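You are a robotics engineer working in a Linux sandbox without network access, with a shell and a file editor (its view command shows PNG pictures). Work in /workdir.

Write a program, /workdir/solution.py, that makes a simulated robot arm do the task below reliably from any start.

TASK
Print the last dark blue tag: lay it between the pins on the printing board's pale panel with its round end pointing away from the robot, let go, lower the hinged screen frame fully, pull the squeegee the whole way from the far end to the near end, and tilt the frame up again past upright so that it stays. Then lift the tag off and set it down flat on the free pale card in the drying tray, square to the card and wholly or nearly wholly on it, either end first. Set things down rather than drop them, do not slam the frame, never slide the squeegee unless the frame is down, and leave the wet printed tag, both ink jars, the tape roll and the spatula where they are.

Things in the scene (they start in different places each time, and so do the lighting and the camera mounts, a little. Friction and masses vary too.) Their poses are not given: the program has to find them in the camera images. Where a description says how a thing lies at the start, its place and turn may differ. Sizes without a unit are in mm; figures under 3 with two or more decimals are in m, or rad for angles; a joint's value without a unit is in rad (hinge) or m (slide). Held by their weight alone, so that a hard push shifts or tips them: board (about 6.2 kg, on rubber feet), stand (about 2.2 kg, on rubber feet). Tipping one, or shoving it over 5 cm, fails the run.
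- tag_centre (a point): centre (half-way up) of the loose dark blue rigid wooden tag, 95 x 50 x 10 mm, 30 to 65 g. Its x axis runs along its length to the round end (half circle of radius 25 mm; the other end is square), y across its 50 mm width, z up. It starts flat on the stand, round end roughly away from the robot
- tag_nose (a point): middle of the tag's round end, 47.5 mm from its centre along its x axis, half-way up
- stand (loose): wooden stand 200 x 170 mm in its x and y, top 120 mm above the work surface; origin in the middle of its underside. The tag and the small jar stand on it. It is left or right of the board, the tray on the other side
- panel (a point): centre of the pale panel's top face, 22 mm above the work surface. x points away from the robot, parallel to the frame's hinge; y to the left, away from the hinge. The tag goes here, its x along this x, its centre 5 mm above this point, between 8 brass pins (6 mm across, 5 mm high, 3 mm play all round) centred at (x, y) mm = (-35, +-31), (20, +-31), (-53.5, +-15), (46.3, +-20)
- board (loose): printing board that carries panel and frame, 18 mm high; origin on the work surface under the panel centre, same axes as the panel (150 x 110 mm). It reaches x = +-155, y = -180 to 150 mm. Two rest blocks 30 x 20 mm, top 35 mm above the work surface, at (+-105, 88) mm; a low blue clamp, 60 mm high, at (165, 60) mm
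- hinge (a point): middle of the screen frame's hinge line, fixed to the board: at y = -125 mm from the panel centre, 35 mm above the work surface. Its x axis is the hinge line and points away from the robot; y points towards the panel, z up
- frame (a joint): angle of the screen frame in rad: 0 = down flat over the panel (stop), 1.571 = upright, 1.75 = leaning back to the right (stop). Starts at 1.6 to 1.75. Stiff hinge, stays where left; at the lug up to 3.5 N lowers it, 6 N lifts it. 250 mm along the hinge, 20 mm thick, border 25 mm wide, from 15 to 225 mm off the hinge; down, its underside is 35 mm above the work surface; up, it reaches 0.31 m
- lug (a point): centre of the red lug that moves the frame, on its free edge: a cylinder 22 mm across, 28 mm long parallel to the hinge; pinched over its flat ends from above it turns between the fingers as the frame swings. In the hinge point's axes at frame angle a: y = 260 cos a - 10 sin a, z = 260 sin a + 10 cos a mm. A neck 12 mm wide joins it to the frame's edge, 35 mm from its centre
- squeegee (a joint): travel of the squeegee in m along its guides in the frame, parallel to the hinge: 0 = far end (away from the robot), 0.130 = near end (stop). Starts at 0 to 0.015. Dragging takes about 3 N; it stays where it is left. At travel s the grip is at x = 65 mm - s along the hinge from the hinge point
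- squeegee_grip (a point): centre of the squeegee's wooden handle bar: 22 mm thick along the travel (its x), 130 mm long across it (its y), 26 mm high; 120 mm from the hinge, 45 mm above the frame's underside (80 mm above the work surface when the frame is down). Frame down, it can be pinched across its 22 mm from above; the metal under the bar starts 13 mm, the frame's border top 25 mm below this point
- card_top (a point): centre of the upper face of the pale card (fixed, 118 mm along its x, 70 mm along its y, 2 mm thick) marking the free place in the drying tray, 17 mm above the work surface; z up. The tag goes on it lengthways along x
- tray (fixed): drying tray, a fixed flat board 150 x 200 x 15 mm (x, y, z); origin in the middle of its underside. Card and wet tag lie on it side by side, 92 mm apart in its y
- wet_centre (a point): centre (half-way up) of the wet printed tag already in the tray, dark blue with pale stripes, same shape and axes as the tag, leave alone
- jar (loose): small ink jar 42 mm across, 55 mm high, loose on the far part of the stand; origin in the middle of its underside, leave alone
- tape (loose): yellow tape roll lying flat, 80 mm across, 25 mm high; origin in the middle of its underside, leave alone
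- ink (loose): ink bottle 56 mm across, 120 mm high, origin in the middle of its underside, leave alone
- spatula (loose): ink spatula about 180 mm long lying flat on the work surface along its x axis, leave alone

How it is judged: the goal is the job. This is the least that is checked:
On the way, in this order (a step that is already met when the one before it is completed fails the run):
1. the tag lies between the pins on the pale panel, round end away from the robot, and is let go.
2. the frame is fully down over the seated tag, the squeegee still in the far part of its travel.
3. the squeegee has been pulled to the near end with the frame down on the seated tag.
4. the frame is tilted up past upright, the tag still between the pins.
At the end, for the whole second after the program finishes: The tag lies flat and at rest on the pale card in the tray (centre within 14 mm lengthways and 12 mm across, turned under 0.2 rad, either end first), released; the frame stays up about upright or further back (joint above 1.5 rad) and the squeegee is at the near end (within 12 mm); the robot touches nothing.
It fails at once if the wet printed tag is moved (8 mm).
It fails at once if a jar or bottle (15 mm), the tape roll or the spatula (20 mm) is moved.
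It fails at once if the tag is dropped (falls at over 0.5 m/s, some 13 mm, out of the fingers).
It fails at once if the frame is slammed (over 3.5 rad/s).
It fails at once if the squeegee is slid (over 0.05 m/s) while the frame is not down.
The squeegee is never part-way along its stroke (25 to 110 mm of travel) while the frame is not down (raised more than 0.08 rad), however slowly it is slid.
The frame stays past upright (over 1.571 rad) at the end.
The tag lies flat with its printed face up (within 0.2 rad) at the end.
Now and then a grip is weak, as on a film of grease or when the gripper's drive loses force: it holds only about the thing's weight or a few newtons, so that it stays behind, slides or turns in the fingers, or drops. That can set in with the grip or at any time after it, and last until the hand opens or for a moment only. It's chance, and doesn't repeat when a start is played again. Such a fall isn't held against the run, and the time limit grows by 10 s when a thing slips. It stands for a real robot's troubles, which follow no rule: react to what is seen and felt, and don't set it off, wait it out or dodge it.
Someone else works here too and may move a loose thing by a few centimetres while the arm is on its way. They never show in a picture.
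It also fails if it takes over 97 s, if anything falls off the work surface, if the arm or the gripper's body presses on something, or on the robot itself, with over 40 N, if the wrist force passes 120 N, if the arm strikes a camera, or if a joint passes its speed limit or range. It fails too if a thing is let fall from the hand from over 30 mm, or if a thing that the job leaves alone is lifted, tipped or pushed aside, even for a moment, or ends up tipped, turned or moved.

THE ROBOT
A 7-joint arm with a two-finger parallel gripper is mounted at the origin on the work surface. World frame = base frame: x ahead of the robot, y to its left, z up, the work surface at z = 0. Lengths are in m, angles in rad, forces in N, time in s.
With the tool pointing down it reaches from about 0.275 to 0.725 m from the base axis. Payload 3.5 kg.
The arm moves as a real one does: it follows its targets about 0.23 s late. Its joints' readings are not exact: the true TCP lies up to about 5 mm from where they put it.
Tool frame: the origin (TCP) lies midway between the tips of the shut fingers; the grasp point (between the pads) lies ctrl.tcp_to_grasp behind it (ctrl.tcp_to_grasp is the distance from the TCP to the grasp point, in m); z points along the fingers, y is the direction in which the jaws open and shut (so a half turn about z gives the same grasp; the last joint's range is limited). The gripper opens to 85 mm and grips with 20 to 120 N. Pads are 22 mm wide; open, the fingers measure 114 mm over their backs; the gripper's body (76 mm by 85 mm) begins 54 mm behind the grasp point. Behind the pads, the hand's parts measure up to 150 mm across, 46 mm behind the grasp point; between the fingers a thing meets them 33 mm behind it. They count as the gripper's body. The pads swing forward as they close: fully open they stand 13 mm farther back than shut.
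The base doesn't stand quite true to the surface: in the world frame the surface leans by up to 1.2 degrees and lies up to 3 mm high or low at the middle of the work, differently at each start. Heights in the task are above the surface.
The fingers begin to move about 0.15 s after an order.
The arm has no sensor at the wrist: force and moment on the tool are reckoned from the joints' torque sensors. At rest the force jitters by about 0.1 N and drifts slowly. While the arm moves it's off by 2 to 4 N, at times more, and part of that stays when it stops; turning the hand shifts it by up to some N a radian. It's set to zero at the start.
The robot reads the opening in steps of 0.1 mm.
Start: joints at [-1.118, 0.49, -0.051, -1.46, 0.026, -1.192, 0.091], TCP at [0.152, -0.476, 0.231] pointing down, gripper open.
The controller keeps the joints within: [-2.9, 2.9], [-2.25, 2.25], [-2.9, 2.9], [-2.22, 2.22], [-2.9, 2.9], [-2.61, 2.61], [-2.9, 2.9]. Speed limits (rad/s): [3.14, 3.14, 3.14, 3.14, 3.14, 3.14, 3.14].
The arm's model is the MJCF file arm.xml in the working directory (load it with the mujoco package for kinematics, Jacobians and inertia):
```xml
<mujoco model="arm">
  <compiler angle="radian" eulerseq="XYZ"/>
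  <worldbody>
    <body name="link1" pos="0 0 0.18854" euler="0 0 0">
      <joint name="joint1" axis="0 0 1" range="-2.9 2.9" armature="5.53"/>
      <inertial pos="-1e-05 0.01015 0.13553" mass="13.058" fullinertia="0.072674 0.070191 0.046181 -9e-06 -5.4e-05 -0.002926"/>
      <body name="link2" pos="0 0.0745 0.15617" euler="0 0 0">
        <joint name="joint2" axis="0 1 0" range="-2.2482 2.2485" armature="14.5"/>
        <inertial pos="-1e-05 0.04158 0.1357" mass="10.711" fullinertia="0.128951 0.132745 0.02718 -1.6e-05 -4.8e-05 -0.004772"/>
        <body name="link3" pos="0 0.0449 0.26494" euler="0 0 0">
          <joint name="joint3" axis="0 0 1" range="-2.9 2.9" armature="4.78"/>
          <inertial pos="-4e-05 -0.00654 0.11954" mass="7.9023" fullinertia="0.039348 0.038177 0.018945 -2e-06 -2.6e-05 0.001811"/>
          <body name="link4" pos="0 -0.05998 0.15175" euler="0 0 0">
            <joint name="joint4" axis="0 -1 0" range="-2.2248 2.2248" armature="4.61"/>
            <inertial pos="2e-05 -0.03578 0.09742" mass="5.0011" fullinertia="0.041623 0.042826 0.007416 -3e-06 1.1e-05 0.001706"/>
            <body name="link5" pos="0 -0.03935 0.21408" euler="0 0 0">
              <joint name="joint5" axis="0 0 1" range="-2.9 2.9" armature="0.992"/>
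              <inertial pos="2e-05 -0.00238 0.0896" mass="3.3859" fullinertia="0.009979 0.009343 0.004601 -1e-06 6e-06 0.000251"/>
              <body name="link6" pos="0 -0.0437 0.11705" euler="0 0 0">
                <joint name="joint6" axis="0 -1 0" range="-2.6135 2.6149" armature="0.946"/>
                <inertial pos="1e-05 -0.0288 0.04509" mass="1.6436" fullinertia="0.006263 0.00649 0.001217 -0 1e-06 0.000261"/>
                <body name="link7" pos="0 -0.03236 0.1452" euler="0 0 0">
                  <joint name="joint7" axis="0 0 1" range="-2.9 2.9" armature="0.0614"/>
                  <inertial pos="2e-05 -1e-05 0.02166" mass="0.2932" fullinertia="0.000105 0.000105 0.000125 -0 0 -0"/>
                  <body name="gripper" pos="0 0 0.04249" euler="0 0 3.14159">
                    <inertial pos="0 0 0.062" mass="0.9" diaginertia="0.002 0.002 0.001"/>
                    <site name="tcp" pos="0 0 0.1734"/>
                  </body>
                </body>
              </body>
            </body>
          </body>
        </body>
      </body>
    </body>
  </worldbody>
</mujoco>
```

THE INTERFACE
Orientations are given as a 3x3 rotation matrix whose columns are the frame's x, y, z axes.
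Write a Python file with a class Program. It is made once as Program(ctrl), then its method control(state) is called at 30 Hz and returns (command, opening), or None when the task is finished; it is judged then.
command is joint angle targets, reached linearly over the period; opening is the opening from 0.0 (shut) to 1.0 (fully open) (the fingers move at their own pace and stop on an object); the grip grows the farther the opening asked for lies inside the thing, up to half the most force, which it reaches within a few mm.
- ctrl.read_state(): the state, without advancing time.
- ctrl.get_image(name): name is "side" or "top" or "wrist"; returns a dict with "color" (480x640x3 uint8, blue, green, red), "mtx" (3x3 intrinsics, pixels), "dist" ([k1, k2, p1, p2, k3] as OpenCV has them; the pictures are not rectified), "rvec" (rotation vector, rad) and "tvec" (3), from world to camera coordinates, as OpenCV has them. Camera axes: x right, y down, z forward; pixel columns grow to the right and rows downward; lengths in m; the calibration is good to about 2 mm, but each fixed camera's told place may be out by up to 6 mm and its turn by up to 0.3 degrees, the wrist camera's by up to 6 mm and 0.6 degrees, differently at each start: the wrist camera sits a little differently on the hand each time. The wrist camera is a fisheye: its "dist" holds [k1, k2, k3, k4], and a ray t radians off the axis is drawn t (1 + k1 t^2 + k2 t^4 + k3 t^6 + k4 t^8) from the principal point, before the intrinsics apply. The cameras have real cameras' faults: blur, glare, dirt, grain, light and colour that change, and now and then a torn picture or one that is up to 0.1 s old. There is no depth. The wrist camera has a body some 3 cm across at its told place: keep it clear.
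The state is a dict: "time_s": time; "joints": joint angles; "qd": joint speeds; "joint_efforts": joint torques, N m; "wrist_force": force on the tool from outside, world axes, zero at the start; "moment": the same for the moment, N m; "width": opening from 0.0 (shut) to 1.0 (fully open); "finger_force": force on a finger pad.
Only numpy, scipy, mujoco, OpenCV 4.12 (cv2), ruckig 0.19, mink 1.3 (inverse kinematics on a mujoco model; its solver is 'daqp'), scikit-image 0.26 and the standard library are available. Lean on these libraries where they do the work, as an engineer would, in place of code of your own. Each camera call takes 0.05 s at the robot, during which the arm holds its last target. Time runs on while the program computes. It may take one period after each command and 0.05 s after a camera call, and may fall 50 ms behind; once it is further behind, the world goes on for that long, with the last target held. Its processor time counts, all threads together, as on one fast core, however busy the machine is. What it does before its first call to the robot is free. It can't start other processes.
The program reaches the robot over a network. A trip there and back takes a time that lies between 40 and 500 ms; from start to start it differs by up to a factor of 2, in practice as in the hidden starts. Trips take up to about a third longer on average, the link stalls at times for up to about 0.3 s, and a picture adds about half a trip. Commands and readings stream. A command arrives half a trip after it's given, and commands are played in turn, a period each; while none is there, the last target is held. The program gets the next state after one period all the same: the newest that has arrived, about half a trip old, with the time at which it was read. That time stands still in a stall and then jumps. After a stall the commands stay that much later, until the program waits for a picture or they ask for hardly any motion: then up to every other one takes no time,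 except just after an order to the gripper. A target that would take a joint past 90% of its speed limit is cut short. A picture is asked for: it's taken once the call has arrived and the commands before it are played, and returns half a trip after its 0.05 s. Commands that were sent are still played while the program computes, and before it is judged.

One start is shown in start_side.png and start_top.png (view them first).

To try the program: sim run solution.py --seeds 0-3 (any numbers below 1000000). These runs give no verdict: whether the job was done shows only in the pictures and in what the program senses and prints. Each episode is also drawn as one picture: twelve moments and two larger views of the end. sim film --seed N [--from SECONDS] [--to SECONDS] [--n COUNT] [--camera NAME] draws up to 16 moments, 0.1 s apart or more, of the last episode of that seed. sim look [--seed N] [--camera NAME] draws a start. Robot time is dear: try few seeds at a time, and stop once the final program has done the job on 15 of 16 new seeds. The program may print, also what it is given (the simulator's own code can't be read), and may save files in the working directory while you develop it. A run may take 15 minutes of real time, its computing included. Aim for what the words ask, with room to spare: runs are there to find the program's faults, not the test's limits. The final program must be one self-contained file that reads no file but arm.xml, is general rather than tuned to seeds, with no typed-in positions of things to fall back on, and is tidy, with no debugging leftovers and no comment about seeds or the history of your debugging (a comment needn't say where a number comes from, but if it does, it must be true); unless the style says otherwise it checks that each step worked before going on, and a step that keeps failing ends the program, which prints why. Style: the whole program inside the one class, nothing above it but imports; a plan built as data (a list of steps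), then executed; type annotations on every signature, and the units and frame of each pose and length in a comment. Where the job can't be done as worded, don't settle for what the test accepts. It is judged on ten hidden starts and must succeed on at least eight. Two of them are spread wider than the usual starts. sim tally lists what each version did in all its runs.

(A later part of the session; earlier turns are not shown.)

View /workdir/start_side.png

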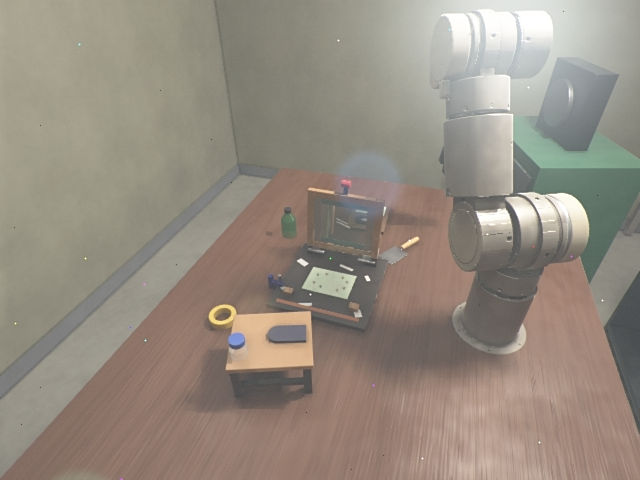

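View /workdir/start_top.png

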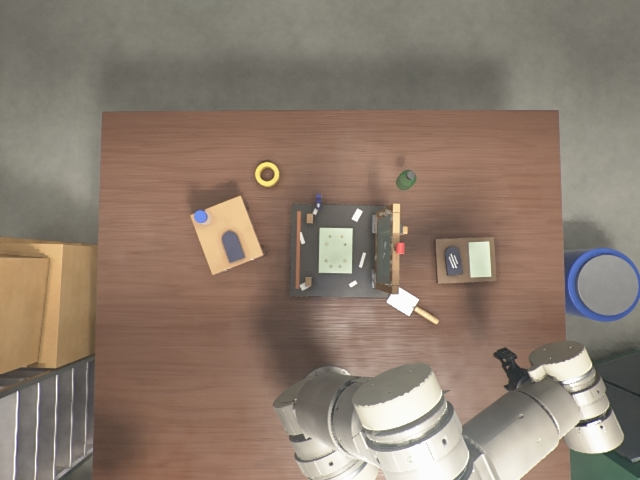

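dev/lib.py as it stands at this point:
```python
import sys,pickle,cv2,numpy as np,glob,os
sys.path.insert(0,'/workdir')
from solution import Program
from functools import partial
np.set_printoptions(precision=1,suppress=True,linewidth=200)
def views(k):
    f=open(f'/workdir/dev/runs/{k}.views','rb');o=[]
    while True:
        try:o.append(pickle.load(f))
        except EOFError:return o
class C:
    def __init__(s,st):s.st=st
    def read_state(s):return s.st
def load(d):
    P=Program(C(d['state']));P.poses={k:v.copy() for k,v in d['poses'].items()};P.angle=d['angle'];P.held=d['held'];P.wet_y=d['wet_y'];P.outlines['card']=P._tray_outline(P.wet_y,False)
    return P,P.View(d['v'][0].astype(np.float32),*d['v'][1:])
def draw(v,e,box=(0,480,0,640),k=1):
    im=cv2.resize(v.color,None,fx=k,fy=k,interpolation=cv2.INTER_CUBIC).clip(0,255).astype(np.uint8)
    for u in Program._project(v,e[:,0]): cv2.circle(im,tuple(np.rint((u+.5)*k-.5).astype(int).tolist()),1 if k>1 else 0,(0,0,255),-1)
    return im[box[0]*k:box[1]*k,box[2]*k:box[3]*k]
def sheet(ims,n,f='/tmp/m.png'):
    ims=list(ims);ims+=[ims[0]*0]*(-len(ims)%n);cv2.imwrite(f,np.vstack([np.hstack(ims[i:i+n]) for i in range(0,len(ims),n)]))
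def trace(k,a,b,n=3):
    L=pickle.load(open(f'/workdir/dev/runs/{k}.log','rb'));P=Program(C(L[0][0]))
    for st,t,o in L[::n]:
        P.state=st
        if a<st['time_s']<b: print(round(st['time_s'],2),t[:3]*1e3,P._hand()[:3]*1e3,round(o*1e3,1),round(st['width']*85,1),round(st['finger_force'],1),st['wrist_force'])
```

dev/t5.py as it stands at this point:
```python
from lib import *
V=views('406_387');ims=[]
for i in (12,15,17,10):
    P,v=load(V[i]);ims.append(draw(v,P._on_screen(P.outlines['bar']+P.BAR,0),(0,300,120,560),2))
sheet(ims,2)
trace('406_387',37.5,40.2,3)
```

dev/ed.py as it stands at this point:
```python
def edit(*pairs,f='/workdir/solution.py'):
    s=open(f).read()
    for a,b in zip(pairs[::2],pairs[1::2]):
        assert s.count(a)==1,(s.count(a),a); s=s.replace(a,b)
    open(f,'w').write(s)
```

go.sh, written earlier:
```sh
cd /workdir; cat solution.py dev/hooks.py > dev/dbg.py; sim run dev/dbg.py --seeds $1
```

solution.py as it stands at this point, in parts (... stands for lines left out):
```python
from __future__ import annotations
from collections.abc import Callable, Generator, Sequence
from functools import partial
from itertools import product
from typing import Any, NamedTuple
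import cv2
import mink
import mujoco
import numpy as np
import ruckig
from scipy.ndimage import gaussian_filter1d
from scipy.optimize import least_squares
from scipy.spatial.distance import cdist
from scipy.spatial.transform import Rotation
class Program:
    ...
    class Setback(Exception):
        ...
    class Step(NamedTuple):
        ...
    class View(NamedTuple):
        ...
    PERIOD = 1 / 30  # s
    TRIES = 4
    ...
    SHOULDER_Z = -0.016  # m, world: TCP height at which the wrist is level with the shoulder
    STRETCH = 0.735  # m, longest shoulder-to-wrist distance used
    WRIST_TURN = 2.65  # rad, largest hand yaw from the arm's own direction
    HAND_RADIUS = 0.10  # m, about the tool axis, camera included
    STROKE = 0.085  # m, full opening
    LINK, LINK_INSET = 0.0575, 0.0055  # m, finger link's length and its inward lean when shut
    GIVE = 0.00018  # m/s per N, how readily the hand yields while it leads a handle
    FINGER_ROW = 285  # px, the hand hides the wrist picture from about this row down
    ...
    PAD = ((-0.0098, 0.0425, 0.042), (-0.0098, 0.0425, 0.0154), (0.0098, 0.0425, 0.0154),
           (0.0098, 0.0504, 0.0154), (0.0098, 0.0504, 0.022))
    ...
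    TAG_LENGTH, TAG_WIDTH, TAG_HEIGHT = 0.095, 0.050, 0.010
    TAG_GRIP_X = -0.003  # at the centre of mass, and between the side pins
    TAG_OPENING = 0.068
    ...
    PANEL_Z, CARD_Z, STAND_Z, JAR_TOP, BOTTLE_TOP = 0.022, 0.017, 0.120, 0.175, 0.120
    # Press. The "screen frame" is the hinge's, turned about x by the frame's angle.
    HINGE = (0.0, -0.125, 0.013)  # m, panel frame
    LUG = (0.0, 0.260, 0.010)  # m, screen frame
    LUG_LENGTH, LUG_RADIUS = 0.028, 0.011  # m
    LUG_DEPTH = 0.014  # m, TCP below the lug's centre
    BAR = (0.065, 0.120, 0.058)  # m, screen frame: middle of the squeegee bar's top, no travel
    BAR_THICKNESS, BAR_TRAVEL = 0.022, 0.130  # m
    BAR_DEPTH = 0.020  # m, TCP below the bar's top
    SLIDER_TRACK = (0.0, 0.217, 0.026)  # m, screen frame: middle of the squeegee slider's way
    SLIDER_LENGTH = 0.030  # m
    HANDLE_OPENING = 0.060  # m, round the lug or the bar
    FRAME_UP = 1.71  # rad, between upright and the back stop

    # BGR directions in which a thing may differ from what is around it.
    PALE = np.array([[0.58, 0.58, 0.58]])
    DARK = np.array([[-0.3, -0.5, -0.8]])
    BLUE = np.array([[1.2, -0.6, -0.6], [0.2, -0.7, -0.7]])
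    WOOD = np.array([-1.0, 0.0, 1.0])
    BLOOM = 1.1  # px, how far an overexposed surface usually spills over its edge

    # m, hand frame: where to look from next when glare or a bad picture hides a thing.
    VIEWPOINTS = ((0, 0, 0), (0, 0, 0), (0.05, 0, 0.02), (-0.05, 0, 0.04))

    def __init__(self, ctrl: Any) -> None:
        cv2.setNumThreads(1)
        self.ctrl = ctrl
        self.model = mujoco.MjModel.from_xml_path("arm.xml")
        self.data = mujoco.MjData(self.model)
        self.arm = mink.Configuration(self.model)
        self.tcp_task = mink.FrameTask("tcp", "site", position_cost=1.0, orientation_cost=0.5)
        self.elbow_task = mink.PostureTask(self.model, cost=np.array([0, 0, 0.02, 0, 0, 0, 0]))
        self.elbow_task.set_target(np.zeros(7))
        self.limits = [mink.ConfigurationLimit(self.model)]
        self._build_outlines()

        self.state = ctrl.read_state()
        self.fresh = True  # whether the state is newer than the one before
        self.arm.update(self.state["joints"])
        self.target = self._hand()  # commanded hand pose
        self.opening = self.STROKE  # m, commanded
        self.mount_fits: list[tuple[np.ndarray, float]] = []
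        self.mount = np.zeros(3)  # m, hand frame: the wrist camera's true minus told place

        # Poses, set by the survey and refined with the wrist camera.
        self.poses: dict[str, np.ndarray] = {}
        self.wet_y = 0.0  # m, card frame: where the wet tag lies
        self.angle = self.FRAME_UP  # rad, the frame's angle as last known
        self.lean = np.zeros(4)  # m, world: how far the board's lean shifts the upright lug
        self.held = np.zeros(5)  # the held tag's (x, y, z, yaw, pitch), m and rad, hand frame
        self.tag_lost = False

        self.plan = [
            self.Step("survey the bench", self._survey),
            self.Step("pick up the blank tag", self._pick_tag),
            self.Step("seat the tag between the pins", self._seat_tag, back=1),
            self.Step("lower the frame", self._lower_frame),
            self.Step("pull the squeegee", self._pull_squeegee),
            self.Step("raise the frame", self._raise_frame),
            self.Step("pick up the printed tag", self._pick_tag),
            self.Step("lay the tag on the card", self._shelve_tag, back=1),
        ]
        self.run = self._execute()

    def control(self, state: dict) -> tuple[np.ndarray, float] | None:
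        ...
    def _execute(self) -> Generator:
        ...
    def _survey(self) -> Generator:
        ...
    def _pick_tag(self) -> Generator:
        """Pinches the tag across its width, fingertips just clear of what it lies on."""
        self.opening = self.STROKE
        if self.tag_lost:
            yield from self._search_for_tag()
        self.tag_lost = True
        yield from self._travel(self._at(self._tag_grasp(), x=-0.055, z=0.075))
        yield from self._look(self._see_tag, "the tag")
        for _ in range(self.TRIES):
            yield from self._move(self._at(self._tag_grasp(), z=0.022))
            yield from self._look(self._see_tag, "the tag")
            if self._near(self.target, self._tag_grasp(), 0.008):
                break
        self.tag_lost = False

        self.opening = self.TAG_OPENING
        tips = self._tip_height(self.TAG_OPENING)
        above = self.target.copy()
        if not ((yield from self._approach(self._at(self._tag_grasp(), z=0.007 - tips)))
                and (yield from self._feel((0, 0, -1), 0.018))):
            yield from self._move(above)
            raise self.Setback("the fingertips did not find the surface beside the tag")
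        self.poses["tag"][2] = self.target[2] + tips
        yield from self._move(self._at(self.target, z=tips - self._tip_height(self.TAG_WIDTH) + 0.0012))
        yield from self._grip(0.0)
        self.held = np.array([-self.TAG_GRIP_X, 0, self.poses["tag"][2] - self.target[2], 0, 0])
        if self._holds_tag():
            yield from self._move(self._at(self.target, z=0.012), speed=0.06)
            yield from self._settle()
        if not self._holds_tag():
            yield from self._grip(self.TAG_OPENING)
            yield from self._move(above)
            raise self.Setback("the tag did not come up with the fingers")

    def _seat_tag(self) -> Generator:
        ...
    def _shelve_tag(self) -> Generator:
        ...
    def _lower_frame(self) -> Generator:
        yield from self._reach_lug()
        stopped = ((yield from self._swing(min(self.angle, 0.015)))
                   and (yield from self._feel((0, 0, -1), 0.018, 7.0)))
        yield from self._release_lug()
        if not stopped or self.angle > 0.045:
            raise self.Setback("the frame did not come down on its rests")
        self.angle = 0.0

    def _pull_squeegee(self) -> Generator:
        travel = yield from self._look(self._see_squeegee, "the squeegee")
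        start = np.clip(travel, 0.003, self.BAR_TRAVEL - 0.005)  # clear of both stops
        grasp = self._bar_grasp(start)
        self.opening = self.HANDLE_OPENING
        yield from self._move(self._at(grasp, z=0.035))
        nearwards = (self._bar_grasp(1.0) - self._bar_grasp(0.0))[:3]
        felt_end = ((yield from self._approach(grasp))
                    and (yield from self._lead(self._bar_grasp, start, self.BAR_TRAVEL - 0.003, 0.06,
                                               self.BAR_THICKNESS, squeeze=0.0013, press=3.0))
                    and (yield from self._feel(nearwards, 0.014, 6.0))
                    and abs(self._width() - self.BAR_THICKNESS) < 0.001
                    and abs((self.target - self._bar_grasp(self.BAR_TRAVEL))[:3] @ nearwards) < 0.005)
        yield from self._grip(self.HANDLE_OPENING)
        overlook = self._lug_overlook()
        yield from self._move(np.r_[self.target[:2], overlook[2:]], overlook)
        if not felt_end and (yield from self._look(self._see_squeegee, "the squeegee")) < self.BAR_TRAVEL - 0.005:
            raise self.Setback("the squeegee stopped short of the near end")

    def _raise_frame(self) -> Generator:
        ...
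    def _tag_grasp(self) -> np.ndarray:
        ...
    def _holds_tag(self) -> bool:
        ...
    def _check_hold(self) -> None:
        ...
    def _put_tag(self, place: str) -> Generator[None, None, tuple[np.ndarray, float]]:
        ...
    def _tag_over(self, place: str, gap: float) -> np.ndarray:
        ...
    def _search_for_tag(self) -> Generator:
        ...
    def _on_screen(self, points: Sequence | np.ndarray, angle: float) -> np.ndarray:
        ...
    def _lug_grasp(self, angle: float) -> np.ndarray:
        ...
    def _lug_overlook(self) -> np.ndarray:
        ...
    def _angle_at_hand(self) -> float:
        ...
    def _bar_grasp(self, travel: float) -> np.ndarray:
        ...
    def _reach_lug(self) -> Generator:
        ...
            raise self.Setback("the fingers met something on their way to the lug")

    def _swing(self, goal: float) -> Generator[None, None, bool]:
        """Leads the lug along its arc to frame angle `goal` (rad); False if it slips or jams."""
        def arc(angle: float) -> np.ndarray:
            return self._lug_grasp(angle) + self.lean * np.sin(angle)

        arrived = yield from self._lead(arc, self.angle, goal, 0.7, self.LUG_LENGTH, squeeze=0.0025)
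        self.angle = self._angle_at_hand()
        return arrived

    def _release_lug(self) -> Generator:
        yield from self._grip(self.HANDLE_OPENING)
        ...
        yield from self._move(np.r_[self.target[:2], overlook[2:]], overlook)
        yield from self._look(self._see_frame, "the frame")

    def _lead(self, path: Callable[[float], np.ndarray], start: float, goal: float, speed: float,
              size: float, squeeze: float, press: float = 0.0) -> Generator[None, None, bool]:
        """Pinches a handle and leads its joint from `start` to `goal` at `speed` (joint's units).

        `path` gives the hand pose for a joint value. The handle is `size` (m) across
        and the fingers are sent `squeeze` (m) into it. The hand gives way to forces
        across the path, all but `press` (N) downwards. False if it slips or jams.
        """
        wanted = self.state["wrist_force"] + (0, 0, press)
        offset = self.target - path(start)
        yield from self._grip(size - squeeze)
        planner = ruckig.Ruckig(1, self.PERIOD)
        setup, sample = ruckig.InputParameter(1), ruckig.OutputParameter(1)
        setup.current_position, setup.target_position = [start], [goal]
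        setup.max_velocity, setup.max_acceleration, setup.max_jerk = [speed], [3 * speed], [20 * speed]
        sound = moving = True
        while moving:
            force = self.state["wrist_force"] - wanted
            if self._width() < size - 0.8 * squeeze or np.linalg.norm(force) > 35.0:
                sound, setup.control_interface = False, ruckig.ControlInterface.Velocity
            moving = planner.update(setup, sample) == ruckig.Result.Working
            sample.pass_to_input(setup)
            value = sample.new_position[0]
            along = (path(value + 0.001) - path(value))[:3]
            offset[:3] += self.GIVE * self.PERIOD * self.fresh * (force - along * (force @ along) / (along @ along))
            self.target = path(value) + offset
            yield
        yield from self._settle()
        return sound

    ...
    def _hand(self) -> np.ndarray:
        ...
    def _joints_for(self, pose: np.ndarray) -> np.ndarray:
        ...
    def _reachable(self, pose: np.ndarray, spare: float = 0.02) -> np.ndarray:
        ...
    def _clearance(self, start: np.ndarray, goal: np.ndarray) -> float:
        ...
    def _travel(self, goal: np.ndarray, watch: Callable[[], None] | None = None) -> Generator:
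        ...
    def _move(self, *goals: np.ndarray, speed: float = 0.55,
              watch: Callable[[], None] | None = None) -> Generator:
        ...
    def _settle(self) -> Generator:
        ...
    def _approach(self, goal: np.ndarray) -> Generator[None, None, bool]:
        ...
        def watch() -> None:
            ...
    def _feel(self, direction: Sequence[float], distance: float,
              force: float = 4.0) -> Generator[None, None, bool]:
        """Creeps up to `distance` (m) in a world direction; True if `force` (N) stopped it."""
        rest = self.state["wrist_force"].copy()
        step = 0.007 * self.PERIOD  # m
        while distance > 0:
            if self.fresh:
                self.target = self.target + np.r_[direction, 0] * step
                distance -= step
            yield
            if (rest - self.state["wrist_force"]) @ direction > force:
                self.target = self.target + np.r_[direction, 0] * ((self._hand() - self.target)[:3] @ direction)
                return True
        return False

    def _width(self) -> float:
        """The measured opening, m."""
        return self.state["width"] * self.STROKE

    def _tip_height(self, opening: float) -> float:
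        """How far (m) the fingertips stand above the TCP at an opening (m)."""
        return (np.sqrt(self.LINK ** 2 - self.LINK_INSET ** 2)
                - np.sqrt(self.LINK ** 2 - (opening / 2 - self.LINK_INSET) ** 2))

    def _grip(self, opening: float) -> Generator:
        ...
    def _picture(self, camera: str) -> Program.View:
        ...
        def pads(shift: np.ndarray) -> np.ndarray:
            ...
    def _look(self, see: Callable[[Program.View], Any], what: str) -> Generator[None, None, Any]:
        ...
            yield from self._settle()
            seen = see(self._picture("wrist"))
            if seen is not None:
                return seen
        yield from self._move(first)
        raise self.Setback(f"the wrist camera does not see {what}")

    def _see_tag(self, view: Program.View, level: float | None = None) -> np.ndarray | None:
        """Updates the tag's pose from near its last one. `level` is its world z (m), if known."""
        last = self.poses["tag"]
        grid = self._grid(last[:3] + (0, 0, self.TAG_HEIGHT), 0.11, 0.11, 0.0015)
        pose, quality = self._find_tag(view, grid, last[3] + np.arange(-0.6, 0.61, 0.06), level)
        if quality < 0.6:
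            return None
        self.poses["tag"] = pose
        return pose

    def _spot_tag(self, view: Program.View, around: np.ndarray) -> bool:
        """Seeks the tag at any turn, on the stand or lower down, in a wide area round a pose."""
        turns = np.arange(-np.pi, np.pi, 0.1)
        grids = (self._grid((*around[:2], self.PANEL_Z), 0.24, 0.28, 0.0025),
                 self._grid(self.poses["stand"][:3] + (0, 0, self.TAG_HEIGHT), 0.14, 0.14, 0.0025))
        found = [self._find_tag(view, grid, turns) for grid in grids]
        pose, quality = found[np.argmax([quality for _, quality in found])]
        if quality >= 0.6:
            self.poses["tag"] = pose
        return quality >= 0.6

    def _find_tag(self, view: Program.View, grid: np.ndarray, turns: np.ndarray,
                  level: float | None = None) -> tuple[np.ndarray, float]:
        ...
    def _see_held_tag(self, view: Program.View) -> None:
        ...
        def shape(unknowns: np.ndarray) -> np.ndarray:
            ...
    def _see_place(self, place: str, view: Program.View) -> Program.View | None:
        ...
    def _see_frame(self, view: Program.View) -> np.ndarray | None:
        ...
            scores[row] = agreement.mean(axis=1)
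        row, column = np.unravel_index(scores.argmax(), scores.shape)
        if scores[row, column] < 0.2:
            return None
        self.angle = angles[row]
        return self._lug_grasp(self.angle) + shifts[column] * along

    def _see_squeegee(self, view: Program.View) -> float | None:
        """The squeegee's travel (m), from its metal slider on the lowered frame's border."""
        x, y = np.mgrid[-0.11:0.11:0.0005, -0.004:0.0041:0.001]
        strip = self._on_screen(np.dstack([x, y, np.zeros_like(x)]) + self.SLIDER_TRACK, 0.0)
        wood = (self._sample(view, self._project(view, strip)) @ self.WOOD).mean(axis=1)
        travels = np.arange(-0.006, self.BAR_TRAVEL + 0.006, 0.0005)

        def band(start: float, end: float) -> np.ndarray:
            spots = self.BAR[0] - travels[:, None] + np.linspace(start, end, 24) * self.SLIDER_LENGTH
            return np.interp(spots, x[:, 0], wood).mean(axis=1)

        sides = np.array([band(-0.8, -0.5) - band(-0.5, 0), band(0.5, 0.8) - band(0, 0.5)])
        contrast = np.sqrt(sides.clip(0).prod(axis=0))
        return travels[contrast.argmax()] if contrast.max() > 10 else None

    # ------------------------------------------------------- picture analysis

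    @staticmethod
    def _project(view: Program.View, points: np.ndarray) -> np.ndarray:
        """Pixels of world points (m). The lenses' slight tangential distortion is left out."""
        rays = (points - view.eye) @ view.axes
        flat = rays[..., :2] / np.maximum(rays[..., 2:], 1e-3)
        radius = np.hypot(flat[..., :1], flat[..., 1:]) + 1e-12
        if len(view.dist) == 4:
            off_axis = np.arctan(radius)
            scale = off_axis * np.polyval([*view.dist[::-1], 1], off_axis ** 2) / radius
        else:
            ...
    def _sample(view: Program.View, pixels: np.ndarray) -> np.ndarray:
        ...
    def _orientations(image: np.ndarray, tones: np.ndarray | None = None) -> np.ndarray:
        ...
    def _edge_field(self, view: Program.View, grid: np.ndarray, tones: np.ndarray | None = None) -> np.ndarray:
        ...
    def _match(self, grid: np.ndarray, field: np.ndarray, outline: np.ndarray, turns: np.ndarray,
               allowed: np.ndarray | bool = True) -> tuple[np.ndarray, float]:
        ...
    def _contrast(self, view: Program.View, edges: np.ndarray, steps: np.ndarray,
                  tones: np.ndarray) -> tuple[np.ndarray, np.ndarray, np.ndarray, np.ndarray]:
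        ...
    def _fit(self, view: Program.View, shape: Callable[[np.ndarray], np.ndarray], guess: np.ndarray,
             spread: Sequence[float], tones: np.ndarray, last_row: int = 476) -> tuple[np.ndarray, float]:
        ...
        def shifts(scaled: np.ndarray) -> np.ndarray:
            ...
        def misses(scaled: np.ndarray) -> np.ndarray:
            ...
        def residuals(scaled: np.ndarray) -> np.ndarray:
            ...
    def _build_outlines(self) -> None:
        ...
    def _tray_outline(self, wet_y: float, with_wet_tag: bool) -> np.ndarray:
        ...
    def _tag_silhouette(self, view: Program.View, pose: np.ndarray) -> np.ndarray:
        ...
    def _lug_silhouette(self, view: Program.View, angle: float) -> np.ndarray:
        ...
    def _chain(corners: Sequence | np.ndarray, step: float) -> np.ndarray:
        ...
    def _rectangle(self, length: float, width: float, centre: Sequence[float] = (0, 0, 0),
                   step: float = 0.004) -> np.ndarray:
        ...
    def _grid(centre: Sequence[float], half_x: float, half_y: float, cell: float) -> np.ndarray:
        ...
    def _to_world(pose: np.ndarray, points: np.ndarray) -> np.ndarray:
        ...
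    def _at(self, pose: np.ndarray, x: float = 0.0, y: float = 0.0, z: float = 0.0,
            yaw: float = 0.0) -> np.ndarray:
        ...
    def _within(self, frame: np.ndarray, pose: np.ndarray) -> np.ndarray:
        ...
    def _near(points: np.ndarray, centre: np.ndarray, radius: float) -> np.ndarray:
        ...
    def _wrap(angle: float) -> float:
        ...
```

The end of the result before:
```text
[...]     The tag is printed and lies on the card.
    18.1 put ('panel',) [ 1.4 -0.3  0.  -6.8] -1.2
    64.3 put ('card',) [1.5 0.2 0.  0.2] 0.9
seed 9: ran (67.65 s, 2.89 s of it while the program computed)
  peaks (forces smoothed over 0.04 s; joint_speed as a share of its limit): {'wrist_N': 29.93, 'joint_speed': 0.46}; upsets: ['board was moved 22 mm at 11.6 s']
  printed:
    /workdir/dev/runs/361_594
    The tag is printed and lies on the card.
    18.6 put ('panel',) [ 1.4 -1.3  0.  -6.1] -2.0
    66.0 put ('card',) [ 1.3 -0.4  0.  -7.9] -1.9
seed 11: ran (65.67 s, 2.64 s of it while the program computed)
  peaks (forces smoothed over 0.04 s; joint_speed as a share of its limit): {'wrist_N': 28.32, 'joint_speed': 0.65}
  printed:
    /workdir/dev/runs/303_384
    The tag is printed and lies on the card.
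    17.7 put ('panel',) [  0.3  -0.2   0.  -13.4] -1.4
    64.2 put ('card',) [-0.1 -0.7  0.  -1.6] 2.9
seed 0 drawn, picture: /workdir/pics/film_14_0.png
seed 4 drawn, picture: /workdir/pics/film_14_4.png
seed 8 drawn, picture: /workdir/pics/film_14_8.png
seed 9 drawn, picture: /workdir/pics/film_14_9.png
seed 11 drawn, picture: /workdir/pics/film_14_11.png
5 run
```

```bash
cd /workdir; for f in dev/runs/*.txt; do echo $f; grep -E "bar|frame [-0-9N]|feel|lead|shape|peakF" $f; done; cat > dev/t5.py <<'E'
from lib import *
V=views('435_531');sheet([V[i]['v'][0] for i in (8,9,12,13)]+[views('361_594')[i]['v'][0] for i in (5,9)],3)
trace('435_531',23,30,4)
E
python dev/t5.py
```

View /tmp/m.png

```text
dev/runs/303_384.txt
0.1 peakF [0.1 0.  0.1]
8.0 feel True [  0.    0.  -11.6   0. ] [397.1 267.5 110.3 378.4]
9.4 peakF [ 4.1  4.5 17.4]
13.7   v5 fit shape [ -0.6 -10.4   2.6  -0.2] 0.93
15.8 feel True [ 0.   0.  -8.4  0. ] [ 500.5  -12.    19.5 -117.5]
17.7 peakF [ 3.2  4.4 19.3]
20.6   v8 frame 1.61 [-4.5  0.5  0.   0. ]
26.1 lead True [ 6.  11.4 17.3] 26.8 72.0
28.5 feel True [  0.    0.  -14.6   0. ] [  515.9   123.3    22.4 -1690.1]
30.3   v9 frame 0.01 [-1.5  0.2  0.   0. ]
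30.3 peakF [ 8.9 12.3 29.8]
30.5   v10 bar 14.5
35.9 lead True [ 5.   6.2 17.5] 21.3 30.1
37.2 feel True [-4.1  0.5  0.   0. ] [  433.7    -9.8    70.  -1690.1]
38.8 peakF [14.4  5.2 19.1]
39.4   v11 frame 0.005 [-1.5  0.2  0.   0. ]
45.3 lead True [14.9 10.8 13.6] 26.6 57.6
47.0   v12 frame 1.655 [-4.5  0.5  0.   0. ]
47.0 peakF [15.9 10.7 11.6]
53.5 feel True [ 0.   0.  -6.8  0. ] [ 497.6  -12.2   14.8 -129.1]
55.1 peakF [ 5.6  5.8 32.6]
60.4   v16 fit shape [ 2.7 63.3  3.2 -0.6] 0.91
62.2 feel True [ 0.   0.  -4.1  0. ] [ 462.2 -489.9   18.3  -87.9]
64.2 peakF [ 2.2  3.2 14.5]
dev/runs/354_570.txt
0.2 peakF [0. 0. 0.]
8.4 feel True [ 0.   0.  -7.7  0. ] [ 530.9  385.8  117.8 -124.4]
9.8 peakF [ 6.9  5.3 15.2]
14.3   v5 fit shape [ 3.2 17.6  2.4 -0.1] 0.84
16.4 feel True [ 0.   0.  -7.6  0. ] [558.7  29.3  24.8  93.2]
18.6 peakF [ 6.   4.6 21.4]
21.6   v8 frame 1.68 [1.5 0.1 0.  0. ]
27.3 lead True [ 2.5 11.2 11.8] 26.8 72.4
29.7 feel True [  0.    0.  -14.4   0. ] [  549.3   165.7    27.3 -1478. ]
31.7   v9 frame 0.01 [1.5 0.1 0.  0. ]
31.7 peakF [12.7 14.1 25.9]
32.0   v10 bar 10.0
37.5 lead True [ 4.7  6.1 16.7] 21.3 29.6
38.5 feel True [-2.1 -0.2  0.   0. ] [  498.1    19.6    78.  -1478. ]
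40.2 peakF [16.5  6.  20.3]
40.9   v11 frame 0.01 [1.5 0.1 0.  0. ]
46.9 lead True [10.9 10.6 14. ] 26.6 57.3
48.6   v12 frame 1.658 [1.5 0.1 0.  0. ]
48.6 peakF [11.5 10.6 11.8]
55.6 feel True [ 0.  0. -9.  0.] [559.8  29.6  20.2  96.2]
57.1 peakF [ 5.6  4.6 20.6]
62.5   v16 fit shape [ 3.8  6.   2.7 -0.1] 0.89
64.2 feel True [ 0.   0.  -5.2  0. ] [ 505.5 -457.4   22.7 -159.4]
66.3 peakF [ 3.9  4.2 18.4]
dev/runs/361_594.txt
0.2 peakF [0. 0. 0.]
7.7 feel True [  0.    0.  -10.4   0. ] [ 558.  -329.4  117.4  336.4]
9.1 peakF [ 5.3  6.2 13. ]
14.2   v5 fit shape [ 1.1 11.5  2.9  0.3] 0.64
16.4 feel True [ 0.  0. -9.  0.] [489.7  68.4  20.9  63.6]
18.6 peakF [ 2.6  6.2 17.7]
21.5   v8 frame 1.7 [0. 0. 0. 0.]
27.2 lead True [ 6.7 12.4 15.1] 26.9 72.0
29.5 feel True [  0.    0.  -14.5   0. ] [  482.5   205.5    23.7 -1507.9]
31.5   v9 frame 0.01 [-1.5 -0.1  0.   0. ]
31.5 peakF [11.5 14.4 27.7]
31.7   v10 bar 13.5
37.0 lead True [ 5.5  5.5 17.6] 21.3 29.8
38.2 feel True [-3.9 -0.2  0.   0. ] [  425.9    59.9    74.3 -1507.9]
39.9 peakF [15.   8.  19.5]
40.7   v11 frame 0.015 [-1.5 -0.1  0.   0. ]
46.5 lead True [14.5 11.9 13.7] 26.5 55.8
48.2   v12 frame 1.658 [0. 0. 0. 0.]
48.2 peakF [15.9 12.4 13. ]
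55.3 feel True [ 0.   0.  -9.8  0. ] [490.4  68.2  16.8  66.1]
56.7 peakF [ 5.9  5.5 23.1]
61.2   v16 fit shape [ 1.9  7.   2.2 -0.1] 0.71
63.6 feel True [ 0.   0.  -8.9  0. ] [464.7 504.9  14.3 116.1]
66.0 peakF [ 4.5  5.4 15.3]
dev/runs/435_531.txt
0.2 peakF [0. 0. 0.]
8.0 feel True [ 0.   0.  -6.5  0. ] [478.7 450.1 123.8 232.1]
9.4 peakF [10.7  5.8 14.3]
13.9   v5 fit shape [ 2.9  1.4  2.2 -0.1] 0.89
16.0 feel True [ 0.   0.  -9.2  0. ] [490.4  24.7  24.9  84. ]
18.2 peakF [ 5.8  3.4 23.2]
21.1   v8 frame 1.765 [0. 0. 0. 0.]
26.9 lead True [ 9.8 11.1 14.8] 26.8 73.2
29.5 feel True [  0.    0.  -10.9   0. ] [  478.6   160.8    30.4 -1486.5]
31.7   v9 frame 0.01 [1.5 0.1 0.  0. ]
31.7 peakF [ 8.3 15.3 39.8]
32.0   v10 bar None
32.2   v11 bar None
33.4   v12 bar None
34.7   v13 bar None
35.2 peakF [2.2 3.1 3.5]
35.9   v14 bar None
36.1   v15 bar None
37.2   v16 bar None
38.6   v17 bar None
39.1 peakF [1.3 4.3 2.5]
39.8   v18 bar None
39.9   v19 bar None
41.1   v20 bar None
42.4   v21 bar None
43.0 peakF [1.3 5.  2.2]
43.6   v22 bar None
43.8   v23 bar None
45.1   v24 bar None
46.4   v25 bar None
47.0 peakF [1.  3.9 2.2]
dev/runs/479_477.txt
0.2 peakF [0. 0. 0.]
6.8 feel True [ 0.   0.  -6.5  0. ] [ 441.5 -475.9  117.6 -982. ]
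8.2 peakF [ 4.1  3.6 14.1]
13.6   v5 fit shape [ 3.4  2.3  2.7 -0.1] 0.96
15.8 feel True [ 0.   0.  -8.2  0. ] [534.8  24.7  21.5  -1.6]
18.1 peakF [ 5.4  3.4 16.3]
20.9   v8 frame 1.635 [0. 0. 0. 0.]
26.6 lead True [ 7.2 11.2 17.2] 26.8 72.0
28.8 feel True [  0.    0.  -13.5   0. ] [  537.9   160.9    25.6 -1571.6]
30.8   v9 frame 0.015 [-1.5  0.   0.   0. ]
30.8 peakF [15.8 11.4 29.8]
31.1   v10 bar 4.5
36.7 lead True [ 6.   6.  15.6] 21.3 29.6
37.9 feel True [-3.1  0.   0.   0. ] [  472.9    18.7    73.8 -1571.6]
39.5 peakF [13.6  6.7 17.7]
40.2   v11 frame 0.015 [-1.5  0.   0.   0. ]
46.1 lead True [16.9 10.2 12.1] 26.5 56.0
47.8   v12 frame 1.652 [0. 0. 0. 0.]
47.8 peakF [16.7 11.6 11.7]
54.6 feel True [ 0.   0.  -7.8  0. ] [536.6  24.2  17.2  -6.7]
56.0 peakF [ 7.3  4.6 19.5]
60.4   v16 fit shape [ 3.  14.9  2.1 -0.2] 0.96
62.2 feel True [ 0.   0.  -6.1  0. ] [493.6 332.1  16.6  30.6]
64.3 peakF [ 7.2  3.8 21.2]
23.06 [ 508.6 -159.3  279. ] [ 508.7 -159.4  279.2] 25.5 55.3 0.0 [1.  0.4 0.4]
23.19 [ 508.6 -159.3  279. ] [ 508.7 -159.4  279.1] 25.5 35.7 0.0 [1.1 0.4 0.6]
23.32 [ 508.6 -159.3  279. ] [ 506.9 -160.3  279.3] 25.5 26.8 59.9 [-8.8 -0.2 13.2]
23.46 [ 508.4 -158.8  279.3] [ 506.9 -160.3  279.3] 25.5 26.8 59.1 [-7.4  0.1  8.3]
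23.59 [ 507.6 -152.3  280.9] [ 506.9 -160.3  279.3] 25.5 26.8 59.3 [-7.6  0.3  9.5]
23.73 [ 506.1 -136.3  283.9] [ 506.9 -160.3  279.3] 25.5 26.8 59.5 [-6.7  0.1 11.1]
23.86 [ 504.  -113.2  286.4] [ 506.5 -158.1  279.8] 25.5 26.8 59.2 [-1.3 -8.1  6.5]
23.99 [501.9 -89.  286.7] [ 505.6 -146.9  282. ] 25.5 26.8 59.0 [-1.2 -9.9  3.5]
24.06 [499.8 -64.9 284.5] [ 504.9 -137.9  283.4] 25.5 26.8 59.0 [ -1.5 -10.1   2.5]
24.06 [497.8 -41.1 280.2] [ 504.9 -137.9  283.4] 25.5 26.8 59.0 [ -1.5 -10.1   2.5]
24.39 [495.8 -17.8 273.5] [501.2 -93.2 285.7] 25.5 26.8 58.7 [ 0.1 -8.6 -0.3]
24.52 [493.8   4.7 264.7] [500.6 -85.3 285.3] 25.5 26.8 59.1 [-1.2 -9.4  3.3]
24.66 [491.9  26.4 253.9] [499.3 -67.8 283.6] 25.5 26.8 59.6 [-3.  -7.2  7.7]
24.79 [490.   46.9 241.2] [497.6 -46.  279.8] 25.5 26.8 60.2 [-5.3 -5.5 10.6]
24.93 [488.2  66.3 226.6] [495.8 -23.2 273.6] 25.5 26.8 61.0 [-6.5 -3.8 13.7]
25.06 [486.5  84.2 210.4] [494.   -0.5 265.3] 25.5 26.8 61.3 [-5.8 -4.1 11.2]
25.18 [485.  100.5 192.4] [492.4  19.6 256. ] 25.5 26.8 61.1 [-4.9 -4.3  6.9]
25.32 [483.6 115.  173. ] [490.6  42.1 243. ] 25.5 26.8 62.0 [-6.8 -0.7 11.1]
25.46 [482.4 127.8 152.4] [489.1  62.  228.7] 25.5 26.8 62.8 [-6.3  0.9 11.7]
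25.59 [481.3 138.6 130.7] [487.7  80.6 212.5] 25.5 26.8 63.8 [-5.9  3.2 14. ]
25.73 [480.4 147.3 108. ] [486.3  98.7 193.5] 25.5 26.8 65.0 [-6.4  5.5 15.3]
25.86 [479.7 153.9  84.7] [485.2 113.  175.4] 25.5 26.8 66.0 [-6.7  7.4 14.2]
25.99 [479.2 158.2  62.3] [484.1 126.4 154.8] 25.5 26.8 67.2 [-5.8  8.6 14.5]
26.12 [478.9 160.   47.2] [483.3 137.9 133.1] 25.5 26.8 68.4 [-4.7  9.6 12.2]
26.26 [478.7 160.6  41.6] [482.6 147.3 110.5] 25.5 26.8 69.7 [-4.8 10.2 10.4]
26.4 [478.6 160.8  41.2] [482.  154.9  85.9] 25.5 26.8 71.0 [-4.5 10.6  9. ]
26.52 [478.6 160.8  41.2] [481.7 159.   67.5] 25.5 26.8 72.0 [-2.  11.7  8. ]
26.66 [478.6 160.8  41.2] [481.5 161.4  52. ] 25.5 26.8 72.8 [ 0.  11.3  6.4]
26.79 [478.6 160.8  41.2] [481.5 162.2  45.3] 25.5 26.8 73.1 [1.1 9.4 6.1]
26.92 [478.6 160.8  41.2] [481.5 162.4  43.2] 25.5 26.8 73.2 [1.  7.9 5.9]
26.92 [478.6 160.8  41.2] [481.5 162.4  43.2] 25.5 26.8 73.2 [1.  7.9 5.9]
27.2 [478.6 160.8  41. ] [481.5 162.5  42.1] 25.5 26.8 73.3 [0.7 7.8 6.3]
27.33 [478.6 160.8  40.1] [481.5 162.5  42.1] 25.5 26.8 73.3 [0.8 7.9 6.2]
27.46 [478.6 160.8  39.1] [481.5 162.5  42. ] 25.5 26.8 73.3 [0.6 7.8 6.3]
27.59 [478.6 160.8  38.2] [481.5 162.5  41.4] 25.5 26.8 73.3 [0.8 7.8 5.6]
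27.73 [478.6 160.8  37.3] [481.5 162.6  40.6] 25.5 26.8 73.3 [0.4 8.4 5.7]
27.86 [478.6 160.8  36.3] [481.5 162.7  39.7] 25.5 26.8 73.3 [0.1 8.9 6.1]
27.99 [478.6 160.8  35.4] [481.5 162.8  38.8] 25.5 26.8 73.4 [-0.   9.4  5.9]
28.12 [478.6 160.8  34.5] [481.5 162.8  37.8] 25.5 26.8 73.4 [-0.1  9.8  5.8]
28.26 [478.6 160.8  33.5] [481.5 162.9  36.9] 25.5 26.8 73.5 [-0.5 10.4  5.9]
28.39 [478.6 160.8  32.6] [481.5 163.   36. ] 25.5 26.8 73.6 [-0.5 10.8  6.4]
28.42 [478.6 160.8  32.1] [481.5 163.   35.8] 25.5 26.8 73.6 [-0.3 10.8  6.2]
28.42 [478.6 160.8  32.1] [481.5 163.   35.8] 25.5 26.8 73.6 [-0.3 10.8  6.2]
28.79 [478.6 160.8  31.4] [481.5 163.1  33.6] 25.5 26.8 73.7 [ 0.3 11.   6.1]
28.93 [478.6 160.8  30.5] [481.5 163.1  33.2] 25.5 26.8 73.7 [ 0.1 10.9  6.4]
29.06 [478.6 160.8  29.6] [481.5 163.1  32.9] 25.5 26.8 73.7 [-0.1 11.2  6.5]
29.19 [478.6 160.8  28.6] [481.5 163.1  32.2] 25.5 26.8 73.7 [-0.1 10.7  5.6]
29.32 [478.6 160.8  27.7] [481.5 163.2  31.3] 25.5 26.8 73.8 [ 0.1 10.9  5.9]
29.47 [478.6 160.8  26.8] [481.5 163.2  30.4] 25.5 26.8 74.4 [-0.9 11.9 11.5]
29.59 [478.6 160.8  30.4] [481.6 163.3  30.3] 60.0 26.8 75.4 [-4.8 12.2 20.4]
29.73 [478.6 160.8  30.4] [481.6 163.3  30.1] 60.0 26.8 76.9 [-8.  11.6 32.1]
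29.86 [478.6 160.8  30.4] [481.6 163.3  30. ] 60.0 26.8 77.6 [-9.3 11.5 36.9]
29.99 [478.6 160.8  30.4] [479.9 160.2  28.3] 60.0 42.4 0.0 [ 0.5 -0.8 -0.4]
```

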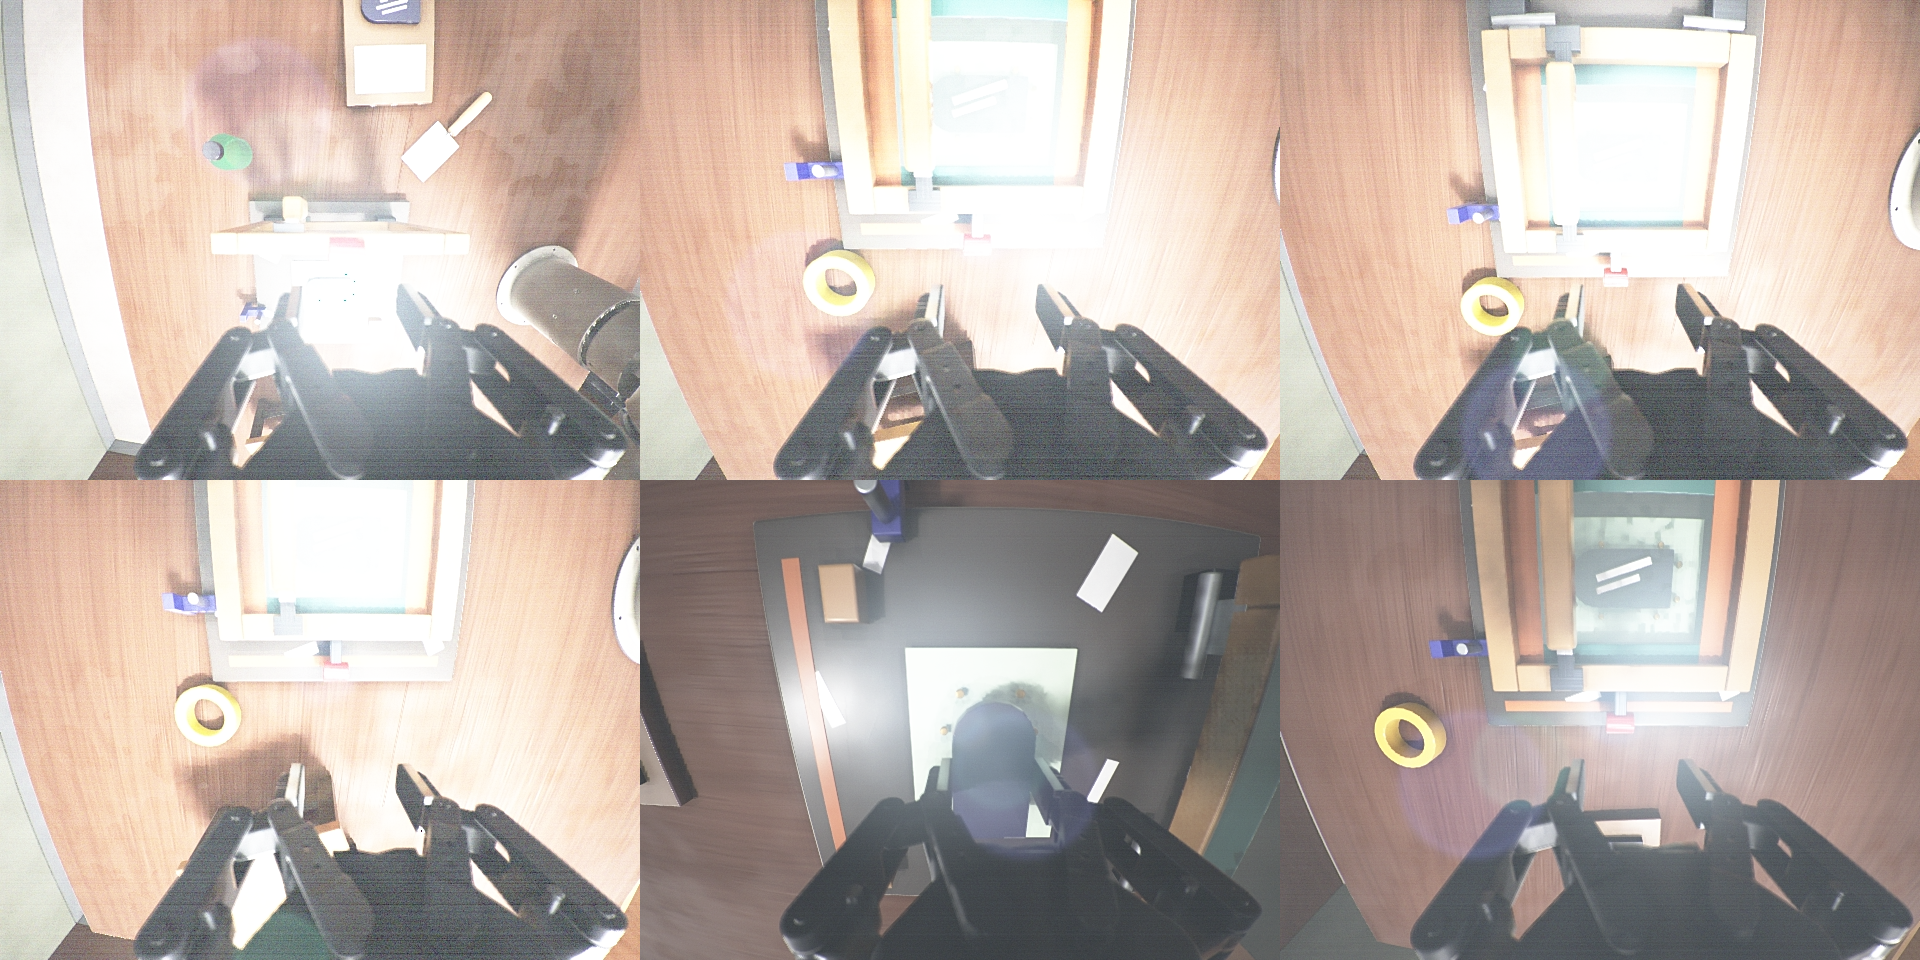

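```bash
cd /workdir/dev; python - <<'E'
from ed import edit
s=open('../solution.py').read()
def between(a,b): return s[s.index(a):s.index(b)]
edit(between('    def _see_squeegee(','    # ------------------------------------------------------- picture an'),
'''    def _see_squeegee(self, view: Program.View) -> float | None:
        """The squeegee's travel (m), from its metal slider on the lowered frame's border.

        The slider is told from the wood by colour or, if glare has bleached that, by shade.
        """
        x, y = np.mgrid[-0.11:0.11:0.0005, -0.004:0.0041:0.001]  # m, about the track's middle
        strip = self._on_screen(np.dstack([x, y, np.zeros_like(x)]) + self.SLIDER_TRACK, 0.0)
        colors = self._sample(view, self._project(view, strip)).mean(axis=1)
        travels = np.arange(-0.006, self.BAR_TRAVEL + 0.006, 0.0005)

        def band(start: float, end: float) -> np.ndarray:
            spots = self.BAR[0] - travels[:, None] + np.linspace(start, end, 24) * self.SLIDER_LENGTH
            return np.interp(spots, x[:, 0], colors @ tone).mean(axis=1)

        for tone in (self.WOOD[0], self.PALE[0]):
            sides = np.array([band(-0.8, -0.5) - band(-0.5, 0), band(0.5, 0.8) - band(0, 0.5)])
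            contrast = np.sqrt(sides.clip(0).prod(axis=0))
            if contrast.max() > 10:
                return travels[contrast.argmax()]
        return None

''','WOOD = np.array([-1.0, 0.0, 1.0])','WOOD = np.array([[-1.0, 0.0, 1.0]])',
'''        travel = yield from self._look(self._see_squeegee, "the squeegee")
        start = np.clip(travel,''','''        start = np.clip(self.travel,''',
'''        if not felt_end and (yield from self._look(self._see_squeegee, "the squeegee")) < self.BAR_TRAVEL - 0.005:
''','''        self.travel = self.BAR_TRAVEL if felt_end else (yield from self._look(self._see_squeegee, "the squeegee"))
        if self.travel < self.BAR_TRAVEL - 0.005:
''',
'''        self.lean = np.zeros(4)''','''        self.travel = self.BAR_START  # m, the squeegee's travel as last known
        self.lean = np.zeros(4)''',
'''    BAR_DEPTH =''','''    BAR_START = 0.0075  # m, middle of the travel's starting range, which the open fingers span
    BAR_DEPTH =''',
'''self.BAR_THICKNESS, squeeze=0.0013, press''','''self.BAR_THICKNESS, press''',
', squeeze=0.0025','',
'size: float, squeeze: float, press','size: float, press',
'''The handle is `size` (m) across
        and the fingers are sent `squeeze` (m) into it. The hand gives way to forces
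        across the path, all but `press` (N) downwards. False if it slips or jams.''',
'''The handle is `size` (m) across.
        The hand gives way to forces across the path, all but `press` (N) downwards.
        False if the handle slips out or jams.''',
'size - squeeze','size - self.HANDLE_SQUEEZE','0.8 * squeeze','0.8 * self.HANDLE_SQUEEZE',
'''    FRAME_UP = 1.71''','''    HANDLE_SQUEEZE = 0.0015  # m, a grip of about 30 N, in which a handle can still turn
    FRAME_UP = 1.72''',
'min(self.angle, 0.015)','min(self.angle, 0.008)',
between('        """Creeps up to','    def _width('),
'''        """Creeps up to `distance` (m) in a world direction; True if `force` (N) stopped it.

        The target stays close to the last reading, so a slow link cannot harden the touch.
        """
        rest = self.state["wrist_force"].copy()
        forward = np.r_[direction, 0]
        slack = (self.target - self._hand()) @ forward + 0.002  # m
        step = 0.007 * self.PERIOD  # m
        for _ in range(round(3 * distance / step)):
            ahead = (self.target - self._hand()) @ forward  # m
            if (rest - self.state["wrist_force"]) @ direction > force:
                self.target = self.target - forward * ahead
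                return True
            if distance <= 0:
                break
            if ahead < slack:
                self.target = self.target + forward * step
                distance -= step
            slack += 0.0001 * self.PERIOD  # lest the joints' friction hold the arm for good
            yield
        return False

''',
'''            yield from self._look(self._see_tag, "the tag")
            if self._near''','''            view = yield from self._look(self._see_tag, "the tag")
            if self._near''',
'''        self.poses["tag"][2] = self.target[2] + tips
        yield from self._move(self._at(self.target, z=tips - self._tip_height(self.TAG_WIDTH) + 0.0012))
''','''        # The felt height fixes where the tag lies along the line of sight.
        sight = self.poses["tag"][:3] - view.eye
        self.poses["tag"][:3] += sight * (self.target[2] + tips - self.poses["tag"][2]) / sight[2]
        yield from self._move(self._at(self._tag_grasp(), z=0.0012 - self._tip_height(self.TAG_WIDTH)))
''','z=0.007 - tips','z=0.006 - tips',
'''level: float | None = None) -> np.ndarray | None:
        """Updates the tag's pose from near its last one. `level` is its world z (m), if known."""''',
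'''level: float | None = None) -> Program.View | None:
        """Updates the tag's pose; returns the view if that worked. `level` is its world z (m), if known."""''',
'''        self.poses["tag"] = pose
        return pose''','''        self.poses["tag"] = pose
        return view''')
E
cd ..; mv dev/runs/* dev/old; sh dev/go.sh 0,13,18,19,21,33,36,38
```

```text
seed 0: stopped at 97.01 s: out of time (97.01 s, 10.12 s of it while the program computed)
  peaks (forces smoothed over 0.04 s; joint_speed as a share of its limit): {'wrist_N': 31.33, 'joint_speed': 0.65}
  printed:
    /workdir/dev/runs/435_531
    69.7 s: could not lay the tag on the card: the wrist camera does not see the card. Trying again.
    78.3 s: could not pick up the printed tag: the wrist camera does not see the tag. Trying again.
    92.9 s: could not pick up the printed tag: the tag is nowhere to be seen. Trying again.
seed 13: ran (65.76 s, 2.27 s of it while the program computed)
  peaks (forces smoothed over 0.04 s; joint_speed as a share of its limit): {'wrist_N': 22.61, 'joint_speed': 0.63}; upsets: ['board was moved 32 mm at 12.2 s']
  printed:
    /workdir/dev/runs/439_477
    The tag is printed and lies on the card.
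    19.0 put ('panel',) [ 0.7 -0.9  0.  -5.1] 1.1
    64.3 put ('card',) [ 0.2 -0.7  0.   4.6] -0.1
seed 18: ran (66.38 s, 2.6 s of it while the program computed)
  peaks (forces smoothed over 0.04 s; joint_speed as a share of its limit): {'wrist_N': 24.61, 'joint_speed': 0.65}; upsets: ['board was moved 35 mm at 10.8 s']
  printed:
    /workdir/dev/runs/285_420
    The tag is printed and lies on the card.
    17.9 put ('panel',) [ 0.6 -0.1  0.   1.6] -1.9
    64.8 put ('card',) [-0.4 -0.5  0.  -6.5] -0.9
seed 19: ran (65.2 s, 2.33 s of it while the program computed)
  peaks (forces smoothed over 0.04 s; joint_speed as a share of its limit): {'wrist_N': 25.84, 'joint_speed': 0.58}
  printed:
    /workdir/dev/runs/496_447
    The tag is printed and lies on the card.
    18.7 put ('panel',) [ 0.2  0.   0.  -5.7] -1.5
    63.7 put ('card',) [ -0.5   0.9   0.  -10.7] 0.7
seed 21: ran (65.26 s, 2.43 s of it while the program computed)
  peaks (forces smoothed over 0.04 s; joint_speed as a share of its limit): {'wrist_N': 30.0, 'joint_speed': 0.84}
  printed:
    /workdir/dev/runs/430_540
    The tag is printed and lies on the card.
    18.4 put ('panel',) [ 1.1 -0.5  0.   2.7] -0.6
    63.8 put ('card',) [-0.1 -0.1  0.  -1.7] 1.7
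seed 33: ran (65.89 s, 2.31 s of it while the program computed)
  peaks (forces smoothed over 0.04 s; joint_speed as a share of its limit): {'wrist_N': 25.04, 'joint_speed': 0.57}
  printed:
    /workdir/dev/runs/391_408
    The tag is printed and lies on the card.
    18.4 put ('panel',) [  1.7  -0.2   0.  -10.1] -1.1
    64.4 put ('card',) [ 1.1  0.6  0.  -4.5] -0.3
seed 36: ran (67.27 s, 1.94 s of it while the program computed)
  peaks (forces smoothed over 0.04 s; joint_speed as a share of its limit): {'wrist_N': 27.19, 'joint_speed': 0.53}
  printed:
    /workdir/dev/runs/394_480
    The tag is printed and lies on the card.
    18.6 put ('panel',) [ 0.6 -0.2  0.  -2.5] -0.9
    65.8 put ('card',) [ 0.9  0.5  0.  -6.5] -0.5
seed 38: ran (76.76 s, 3.03 s of it while the program computed)
  peaks (forces smoothed over 0.04 s; joint_speed as a share of its limit): {'wrist_N': 28.38, 'joint_speed': 0.58}; upsets: ['board was moved 34 mm at 2.5 s']
  printed:
    /workdir/dev/runs/291_516
    10.0 s: could not pick up the blank tag: the tag did not come up with the fingers. Trying again.
    The tag is printed and lies on the card.
    26.6 put ('panel',) [  0.3   0.3   0.  -10.3] -2.6
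    75.3 put ('card',) [ 0.  -1.   0.  -3.9] 1.0
seed 0 drawn, picture: /workdir/pics/film_22_0.png
seed 13 drawn, picture: /workdir/pics/film_22_13.png
seed 18 drawn, picture: /workdir/pics/film_22_18.png
seed 19 drawn, picture: /workdir/pics/film_22_19.png
seed 21 drawn, picture: /workdir/pics/film_22_21.png
seed 33 drawn, picture: /workdir/pics/film_22_33.png
seed 36 drawn, picture: /workdir/pics/film_22_36.png
seed 38 drawn, picture: /workdir/pics/film_22_38.png
8 run
```

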